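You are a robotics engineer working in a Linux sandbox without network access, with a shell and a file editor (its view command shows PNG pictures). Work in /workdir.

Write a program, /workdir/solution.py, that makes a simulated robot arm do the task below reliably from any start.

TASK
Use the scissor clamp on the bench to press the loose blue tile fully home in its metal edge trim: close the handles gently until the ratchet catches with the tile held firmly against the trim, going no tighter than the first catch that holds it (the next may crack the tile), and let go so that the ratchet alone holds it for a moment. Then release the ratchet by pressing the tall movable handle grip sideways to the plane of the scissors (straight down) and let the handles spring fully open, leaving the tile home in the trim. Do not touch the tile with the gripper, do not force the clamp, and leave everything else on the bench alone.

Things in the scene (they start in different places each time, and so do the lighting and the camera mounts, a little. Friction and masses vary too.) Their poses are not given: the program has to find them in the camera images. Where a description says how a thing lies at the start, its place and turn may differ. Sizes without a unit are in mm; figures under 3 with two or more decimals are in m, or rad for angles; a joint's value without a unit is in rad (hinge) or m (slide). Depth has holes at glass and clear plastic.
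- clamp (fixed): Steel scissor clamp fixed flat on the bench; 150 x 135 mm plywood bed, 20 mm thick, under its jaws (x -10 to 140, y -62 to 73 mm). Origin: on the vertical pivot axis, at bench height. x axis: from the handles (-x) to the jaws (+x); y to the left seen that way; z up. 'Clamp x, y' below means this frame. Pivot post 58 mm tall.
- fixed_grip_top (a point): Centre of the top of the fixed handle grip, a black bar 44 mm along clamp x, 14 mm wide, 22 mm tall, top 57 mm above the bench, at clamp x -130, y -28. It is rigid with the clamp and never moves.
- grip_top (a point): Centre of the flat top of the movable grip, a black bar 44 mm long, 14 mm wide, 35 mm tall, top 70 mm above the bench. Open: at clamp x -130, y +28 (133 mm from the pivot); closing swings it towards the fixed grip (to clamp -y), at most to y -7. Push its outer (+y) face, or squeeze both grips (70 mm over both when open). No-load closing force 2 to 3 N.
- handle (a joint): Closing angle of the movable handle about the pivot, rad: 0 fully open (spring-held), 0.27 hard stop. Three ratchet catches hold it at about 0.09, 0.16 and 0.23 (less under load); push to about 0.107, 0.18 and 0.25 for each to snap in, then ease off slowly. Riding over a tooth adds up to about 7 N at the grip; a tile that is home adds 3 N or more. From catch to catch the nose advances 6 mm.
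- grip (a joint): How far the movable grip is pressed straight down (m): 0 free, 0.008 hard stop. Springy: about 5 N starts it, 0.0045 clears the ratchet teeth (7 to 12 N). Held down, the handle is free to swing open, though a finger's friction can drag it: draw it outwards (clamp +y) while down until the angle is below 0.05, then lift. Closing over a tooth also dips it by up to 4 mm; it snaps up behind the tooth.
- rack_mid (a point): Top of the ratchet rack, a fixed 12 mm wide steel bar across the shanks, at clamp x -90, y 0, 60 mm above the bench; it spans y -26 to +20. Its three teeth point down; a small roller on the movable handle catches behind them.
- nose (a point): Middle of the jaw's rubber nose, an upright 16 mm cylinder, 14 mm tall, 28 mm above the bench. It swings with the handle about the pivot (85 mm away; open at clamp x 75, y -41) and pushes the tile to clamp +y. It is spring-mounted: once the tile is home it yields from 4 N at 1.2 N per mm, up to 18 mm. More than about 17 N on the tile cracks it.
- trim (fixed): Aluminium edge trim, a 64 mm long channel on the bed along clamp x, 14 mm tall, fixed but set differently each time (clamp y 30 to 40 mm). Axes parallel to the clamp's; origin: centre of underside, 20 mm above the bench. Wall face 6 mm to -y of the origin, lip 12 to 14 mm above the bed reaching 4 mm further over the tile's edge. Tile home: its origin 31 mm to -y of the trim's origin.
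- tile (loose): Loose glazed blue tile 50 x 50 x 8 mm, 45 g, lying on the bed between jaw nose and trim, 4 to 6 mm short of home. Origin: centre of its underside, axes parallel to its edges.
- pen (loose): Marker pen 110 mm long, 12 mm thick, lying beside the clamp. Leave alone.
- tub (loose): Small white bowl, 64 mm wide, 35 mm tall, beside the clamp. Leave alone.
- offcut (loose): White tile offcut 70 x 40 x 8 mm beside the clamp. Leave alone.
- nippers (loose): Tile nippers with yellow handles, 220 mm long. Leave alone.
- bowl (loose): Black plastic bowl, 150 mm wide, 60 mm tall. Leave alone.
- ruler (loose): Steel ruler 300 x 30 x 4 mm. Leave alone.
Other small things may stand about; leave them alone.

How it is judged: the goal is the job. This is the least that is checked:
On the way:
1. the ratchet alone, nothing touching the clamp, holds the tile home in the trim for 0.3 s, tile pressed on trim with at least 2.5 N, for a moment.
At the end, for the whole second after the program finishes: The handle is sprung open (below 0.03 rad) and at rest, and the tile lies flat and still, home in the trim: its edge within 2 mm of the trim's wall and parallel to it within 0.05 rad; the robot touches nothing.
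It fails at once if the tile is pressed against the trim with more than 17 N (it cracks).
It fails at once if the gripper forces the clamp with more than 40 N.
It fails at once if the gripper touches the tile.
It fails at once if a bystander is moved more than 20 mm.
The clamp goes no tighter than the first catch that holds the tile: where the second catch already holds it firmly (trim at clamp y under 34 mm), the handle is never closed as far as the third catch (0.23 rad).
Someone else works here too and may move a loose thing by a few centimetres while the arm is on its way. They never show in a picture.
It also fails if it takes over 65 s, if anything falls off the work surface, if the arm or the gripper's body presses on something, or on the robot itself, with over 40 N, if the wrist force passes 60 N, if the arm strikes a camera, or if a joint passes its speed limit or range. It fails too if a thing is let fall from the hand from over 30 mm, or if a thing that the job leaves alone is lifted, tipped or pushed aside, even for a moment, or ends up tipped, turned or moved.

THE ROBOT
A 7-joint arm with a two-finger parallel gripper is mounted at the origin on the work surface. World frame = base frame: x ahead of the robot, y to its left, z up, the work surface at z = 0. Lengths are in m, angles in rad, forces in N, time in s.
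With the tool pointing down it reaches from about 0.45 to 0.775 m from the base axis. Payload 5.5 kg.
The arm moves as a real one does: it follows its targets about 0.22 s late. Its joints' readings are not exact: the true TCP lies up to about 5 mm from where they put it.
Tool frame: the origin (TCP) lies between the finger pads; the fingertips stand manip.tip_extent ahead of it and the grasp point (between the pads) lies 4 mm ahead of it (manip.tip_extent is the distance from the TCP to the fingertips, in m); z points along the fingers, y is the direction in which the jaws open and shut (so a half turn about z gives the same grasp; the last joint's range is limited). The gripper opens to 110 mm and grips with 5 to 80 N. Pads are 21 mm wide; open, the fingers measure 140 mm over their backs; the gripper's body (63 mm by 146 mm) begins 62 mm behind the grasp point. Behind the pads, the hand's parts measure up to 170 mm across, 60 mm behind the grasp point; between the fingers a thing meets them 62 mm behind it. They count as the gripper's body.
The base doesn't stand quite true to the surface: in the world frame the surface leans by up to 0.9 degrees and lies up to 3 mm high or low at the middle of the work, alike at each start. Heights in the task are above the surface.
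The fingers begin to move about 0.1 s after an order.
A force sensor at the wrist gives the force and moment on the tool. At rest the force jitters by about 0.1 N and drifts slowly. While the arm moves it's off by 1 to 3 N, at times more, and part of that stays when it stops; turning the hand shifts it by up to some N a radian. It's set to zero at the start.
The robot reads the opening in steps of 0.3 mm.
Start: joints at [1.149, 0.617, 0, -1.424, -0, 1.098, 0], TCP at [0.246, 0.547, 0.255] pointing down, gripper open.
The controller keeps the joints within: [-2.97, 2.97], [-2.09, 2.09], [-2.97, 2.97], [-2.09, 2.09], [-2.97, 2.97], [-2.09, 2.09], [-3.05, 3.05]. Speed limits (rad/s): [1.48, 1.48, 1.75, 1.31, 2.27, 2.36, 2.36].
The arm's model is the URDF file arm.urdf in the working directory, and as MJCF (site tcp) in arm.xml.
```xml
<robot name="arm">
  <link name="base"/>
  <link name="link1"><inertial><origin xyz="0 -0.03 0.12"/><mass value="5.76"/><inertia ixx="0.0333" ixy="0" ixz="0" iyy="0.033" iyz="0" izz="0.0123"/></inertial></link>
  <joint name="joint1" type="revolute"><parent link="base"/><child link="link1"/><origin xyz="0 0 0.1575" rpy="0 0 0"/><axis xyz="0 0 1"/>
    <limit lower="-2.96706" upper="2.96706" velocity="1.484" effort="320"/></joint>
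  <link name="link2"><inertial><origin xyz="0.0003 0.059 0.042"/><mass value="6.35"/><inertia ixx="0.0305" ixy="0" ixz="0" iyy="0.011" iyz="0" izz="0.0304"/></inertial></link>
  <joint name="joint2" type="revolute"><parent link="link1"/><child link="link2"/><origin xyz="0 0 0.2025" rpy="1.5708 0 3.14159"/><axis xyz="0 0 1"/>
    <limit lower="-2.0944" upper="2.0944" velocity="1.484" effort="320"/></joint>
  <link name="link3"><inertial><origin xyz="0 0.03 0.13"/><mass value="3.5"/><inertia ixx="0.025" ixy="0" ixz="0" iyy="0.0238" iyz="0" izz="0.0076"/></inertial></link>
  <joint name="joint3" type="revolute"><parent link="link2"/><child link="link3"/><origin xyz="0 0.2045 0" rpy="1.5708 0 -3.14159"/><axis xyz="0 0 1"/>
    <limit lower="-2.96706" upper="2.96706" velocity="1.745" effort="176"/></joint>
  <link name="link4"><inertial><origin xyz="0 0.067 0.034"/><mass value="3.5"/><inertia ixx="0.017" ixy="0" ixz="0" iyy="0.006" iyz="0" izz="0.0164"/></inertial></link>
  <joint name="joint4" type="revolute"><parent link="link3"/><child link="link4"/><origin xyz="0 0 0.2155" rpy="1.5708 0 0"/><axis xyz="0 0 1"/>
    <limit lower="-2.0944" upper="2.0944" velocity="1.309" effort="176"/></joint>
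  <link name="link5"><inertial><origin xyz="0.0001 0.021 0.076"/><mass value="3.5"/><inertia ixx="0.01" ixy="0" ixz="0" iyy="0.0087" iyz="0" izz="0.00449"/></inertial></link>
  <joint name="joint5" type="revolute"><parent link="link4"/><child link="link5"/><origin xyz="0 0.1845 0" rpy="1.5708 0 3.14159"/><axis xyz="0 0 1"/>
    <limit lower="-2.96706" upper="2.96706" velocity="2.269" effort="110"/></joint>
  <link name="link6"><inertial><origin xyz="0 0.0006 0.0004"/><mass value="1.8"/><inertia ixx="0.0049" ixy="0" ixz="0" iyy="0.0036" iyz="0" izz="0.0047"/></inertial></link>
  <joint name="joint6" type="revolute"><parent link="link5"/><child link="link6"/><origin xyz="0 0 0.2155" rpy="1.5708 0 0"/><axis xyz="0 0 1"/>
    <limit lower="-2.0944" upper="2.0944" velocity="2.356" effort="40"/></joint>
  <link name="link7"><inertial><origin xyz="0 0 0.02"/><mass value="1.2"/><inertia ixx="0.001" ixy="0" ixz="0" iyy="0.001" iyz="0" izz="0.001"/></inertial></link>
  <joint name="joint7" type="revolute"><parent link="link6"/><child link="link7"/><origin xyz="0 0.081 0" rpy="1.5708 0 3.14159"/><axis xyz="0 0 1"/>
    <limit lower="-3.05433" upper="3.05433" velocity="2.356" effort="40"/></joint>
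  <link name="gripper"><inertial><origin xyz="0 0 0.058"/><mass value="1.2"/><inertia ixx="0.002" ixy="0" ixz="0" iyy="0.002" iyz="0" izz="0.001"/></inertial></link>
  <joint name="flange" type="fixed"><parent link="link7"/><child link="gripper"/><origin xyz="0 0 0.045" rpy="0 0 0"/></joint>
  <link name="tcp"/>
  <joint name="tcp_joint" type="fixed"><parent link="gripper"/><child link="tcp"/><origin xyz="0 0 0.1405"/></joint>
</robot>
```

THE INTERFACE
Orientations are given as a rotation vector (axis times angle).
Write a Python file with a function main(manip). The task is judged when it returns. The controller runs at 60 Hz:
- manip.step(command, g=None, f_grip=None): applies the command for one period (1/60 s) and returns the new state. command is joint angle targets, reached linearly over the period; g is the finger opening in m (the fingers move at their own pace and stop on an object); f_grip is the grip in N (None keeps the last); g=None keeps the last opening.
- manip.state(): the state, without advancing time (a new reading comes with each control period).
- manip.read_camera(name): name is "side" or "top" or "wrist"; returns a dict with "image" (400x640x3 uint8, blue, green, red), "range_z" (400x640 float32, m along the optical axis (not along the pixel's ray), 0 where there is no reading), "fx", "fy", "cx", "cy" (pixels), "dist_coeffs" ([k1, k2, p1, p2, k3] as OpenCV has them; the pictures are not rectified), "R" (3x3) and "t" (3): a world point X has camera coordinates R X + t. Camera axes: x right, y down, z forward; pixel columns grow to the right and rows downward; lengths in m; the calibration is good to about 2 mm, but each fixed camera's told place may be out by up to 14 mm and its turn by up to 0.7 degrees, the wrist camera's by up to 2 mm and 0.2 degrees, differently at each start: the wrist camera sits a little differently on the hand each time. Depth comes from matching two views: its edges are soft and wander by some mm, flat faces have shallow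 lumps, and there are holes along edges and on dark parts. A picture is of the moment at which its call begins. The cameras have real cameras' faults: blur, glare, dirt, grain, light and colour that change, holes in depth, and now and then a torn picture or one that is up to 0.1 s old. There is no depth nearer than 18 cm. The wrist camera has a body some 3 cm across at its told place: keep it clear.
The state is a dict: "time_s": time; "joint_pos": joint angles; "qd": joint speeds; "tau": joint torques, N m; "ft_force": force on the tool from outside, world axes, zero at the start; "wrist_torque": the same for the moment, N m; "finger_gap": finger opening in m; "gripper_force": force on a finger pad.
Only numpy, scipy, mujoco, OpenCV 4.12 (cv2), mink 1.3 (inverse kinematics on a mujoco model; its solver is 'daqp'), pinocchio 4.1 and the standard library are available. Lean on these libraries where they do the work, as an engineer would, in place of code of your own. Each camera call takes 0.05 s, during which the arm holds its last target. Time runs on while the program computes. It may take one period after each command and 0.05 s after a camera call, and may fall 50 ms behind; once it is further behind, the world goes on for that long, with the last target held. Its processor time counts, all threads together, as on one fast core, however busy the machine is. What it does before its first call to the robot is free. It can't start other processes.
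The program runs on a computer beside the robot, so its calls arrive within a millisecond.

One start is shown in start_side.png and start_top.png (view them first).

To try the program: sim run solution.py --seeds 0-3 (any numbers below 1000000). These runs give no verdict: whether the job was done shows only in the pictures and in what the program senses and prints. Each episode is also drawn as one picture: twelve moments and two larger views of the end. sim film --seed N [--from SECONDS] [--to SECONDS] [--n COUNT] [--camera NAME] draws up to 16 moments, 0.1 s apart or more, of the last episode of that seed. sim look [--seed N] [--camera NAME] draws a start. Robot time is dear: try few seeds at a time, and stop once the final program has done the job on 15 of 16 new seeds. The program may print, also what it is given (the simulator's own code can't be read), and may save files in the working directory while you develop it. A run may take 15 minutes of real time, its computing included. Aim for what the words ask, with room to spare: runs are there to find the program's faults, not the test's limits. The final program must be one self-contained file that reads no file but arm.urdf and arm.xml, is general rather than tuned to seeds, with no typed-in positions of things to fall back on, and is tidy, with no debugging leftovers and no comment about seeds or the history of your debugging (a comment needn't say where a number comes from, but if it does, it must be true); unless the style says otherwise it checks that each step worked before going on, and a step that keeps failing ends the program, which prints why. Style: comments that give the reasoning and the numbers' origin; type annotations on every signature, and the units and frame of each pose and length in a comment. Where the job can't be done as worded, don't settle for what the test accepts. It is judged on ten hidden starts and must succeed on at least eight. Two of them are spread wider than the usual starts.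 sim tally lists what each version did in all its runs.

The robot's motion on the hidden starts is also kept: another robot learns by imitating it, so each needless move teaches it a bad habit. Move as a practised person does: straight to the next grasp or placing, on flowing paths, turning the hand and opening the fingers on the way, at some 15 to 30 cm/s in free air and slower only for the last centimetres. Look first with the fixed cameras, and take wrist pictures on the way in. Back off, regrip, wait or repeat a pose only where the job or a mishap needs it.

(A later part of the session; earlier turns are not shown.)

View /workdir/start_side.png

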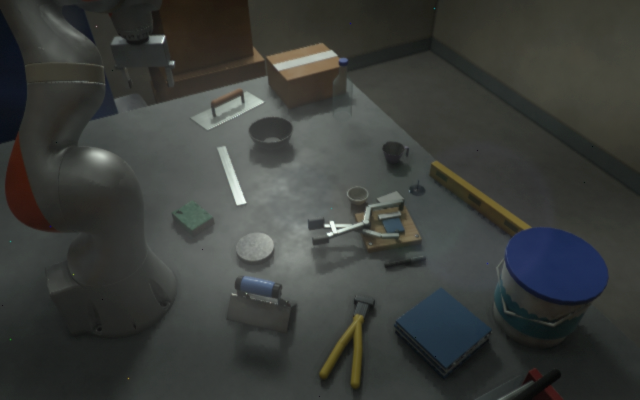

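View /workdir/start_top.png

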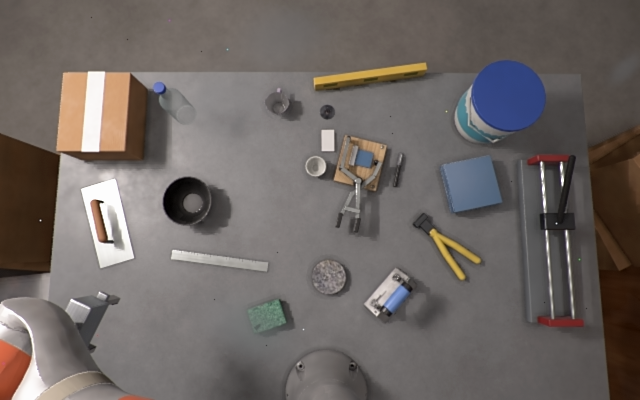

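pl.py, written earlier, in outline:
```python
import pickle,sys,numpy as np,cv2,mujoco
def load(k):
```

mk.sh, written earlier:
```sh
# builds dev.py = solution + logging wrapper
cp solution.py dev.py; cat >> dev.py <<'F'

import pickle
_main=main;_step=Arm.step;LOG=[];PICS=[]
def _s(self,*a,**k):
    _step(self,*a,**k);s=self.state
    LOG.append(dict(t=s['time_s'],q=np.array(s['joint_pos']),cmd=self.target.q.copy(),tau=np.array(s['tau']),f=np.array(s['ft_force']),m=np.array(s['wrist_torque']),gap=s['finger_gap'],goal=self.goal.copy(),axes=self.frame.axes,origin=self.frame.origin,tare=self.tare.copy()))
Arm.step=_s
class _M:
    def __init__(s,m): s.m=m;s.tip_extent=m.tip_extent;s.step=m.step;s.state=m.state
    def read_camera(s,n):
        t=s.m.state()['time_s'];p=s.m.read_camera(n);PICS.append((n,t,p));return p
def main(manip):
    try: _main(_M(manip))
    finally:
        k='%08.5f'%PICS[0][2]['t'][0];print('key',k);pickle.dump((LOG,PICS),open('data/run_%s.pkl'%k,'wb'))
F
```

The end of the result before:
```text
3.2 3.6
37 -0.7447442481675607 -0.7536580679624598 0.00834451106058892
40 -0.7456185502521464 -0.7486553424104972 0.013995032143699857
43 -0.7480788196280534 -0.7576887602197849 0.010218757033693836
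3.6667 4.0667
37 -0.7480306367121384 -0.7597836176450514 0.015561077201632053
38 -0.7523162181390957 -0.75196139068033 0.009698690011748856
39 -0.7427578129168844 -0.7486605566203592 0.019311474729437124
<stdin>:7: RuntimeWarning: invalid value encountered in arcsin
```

```bash
cd /workdir; sh mk.sh; sim run dev.py --seeds 2-3; python pl.py 00.00468 00.01835
```

View /workdir/z.png

```text
seed 2: ran (10.11 s, 0.41 s of it while the program computed)
  peaks (forces smoothed over 0.04 s; joint_speed as a share of its limit): {'wrist_N': 25.76, 'joint_speed': 0.53}
  printed:
    Trim at clamp y 37.5 mm, tile 5.5 mm short of home.
    DBG 0.037532865975791224 0.005478768673399203 0.01577785070797605 3.0083
    Stopped: the hand met too much force.
    key 00.00468
seed 3: ran (11.83 s, 0.18 s of it while the program computed)
  peaks (forces smoothed over 0.04 s; joint_speed as a share of its limit): {'wrist_N': 22.38, 'joint_speed': 0.62}
  printed:
    Trim at clamp y 34.6 mm, tile 4.2 mm short of home.
    DBG 0.034611274897138236 0.004237386691256293 0.004499468719734834 3.05
    DBG -0.012788441900660807 2.206162475778937 (0.16841031382865512, 0.7867961187132666) exp 3.484874918631611
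    Catch 2 leaves the tile slack; going on to the next.
    Stopped: the hand met too much force.
    key 00.01835
seed 2 drawn, picture: /workdir/pics/film_18_2.png
seed 3 drawn, picture: /workdir/pics/film_18_3.png
2 run
```

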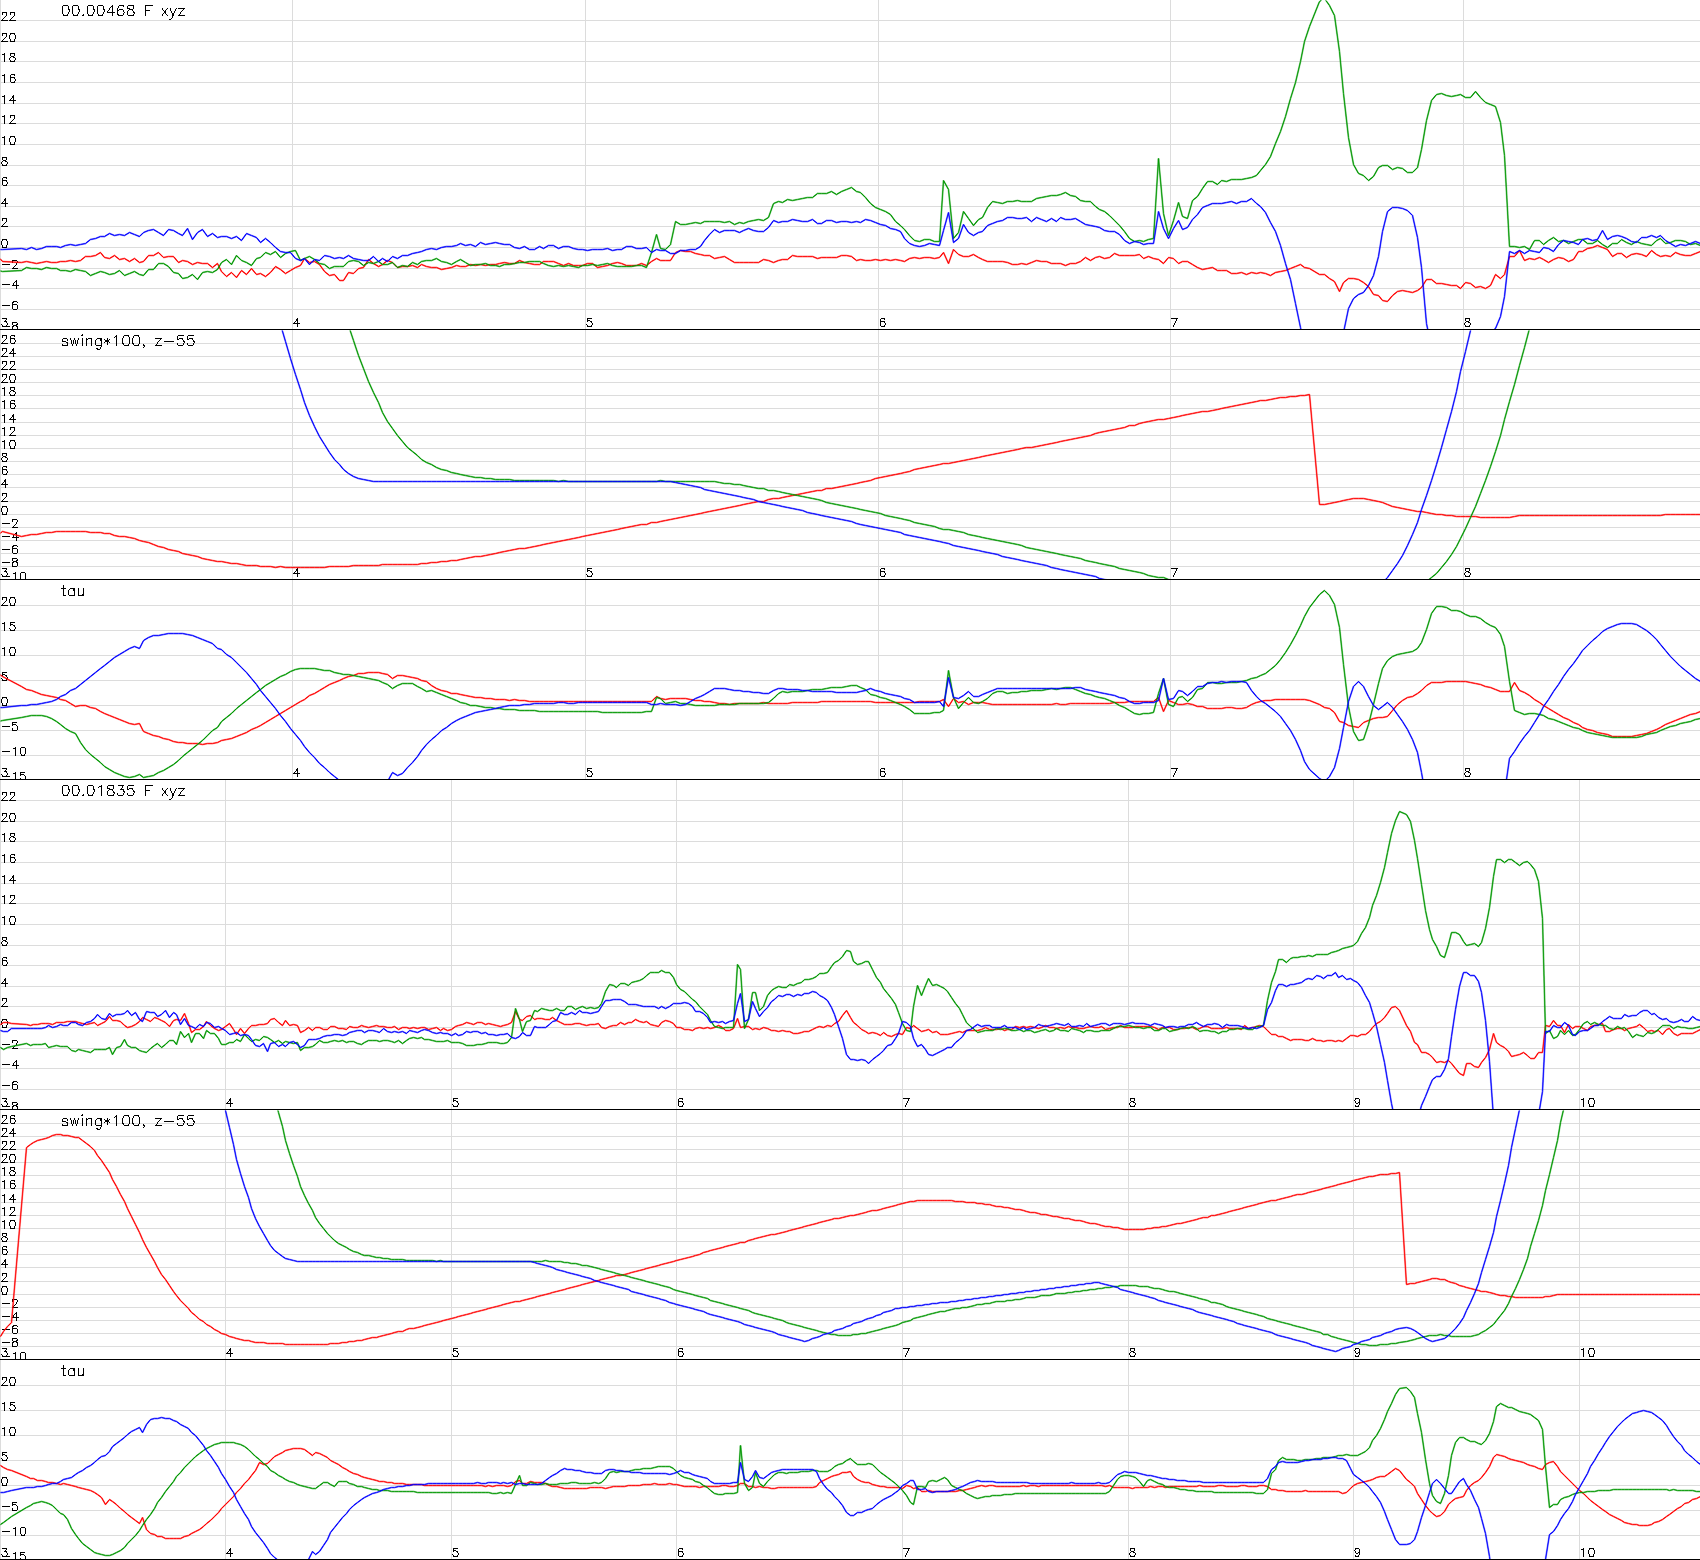

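```bash
cd /workdir; cat > pl2.py <<'E'
import pl,sys,numpy as np,cv2
o=[]
for k in sys.argv[1:]:
    A,P=pl.load(k);g=A['goal'];m=(abs(g[:,0]+.1405)<1e-5)&(abs(g[:,1]-.0505)<1e-5)&(A['tip'][:,2]<.064)
    e=A['tip'][:,:2]-g[:,:2]+[-.13,.035];sw=np.arctan2(.035,.13)-np.arctan2(e[:,1],-e[:,0])
    i=np.flatnonzero(m&(np.r_[0,np.abs(np.diff(A['tare'],axis=0)).sum(1)]>0))[0];z=sw[i-5]
    F=A['Fraw']-A['tare'][i]
    o.append(pl.plot(sw[m]-z,[*F[m].T,A['tip'][m,2]*1000-50],(-.08,.27),(-6,14),.01,2,k,H=min(450,1500//len(sys.argv[1:]))))
cv2.imwrite('z.png',np.vstack(o))
E
python pl2.py 00.00468 00.01835
```

View /workdir/z.png

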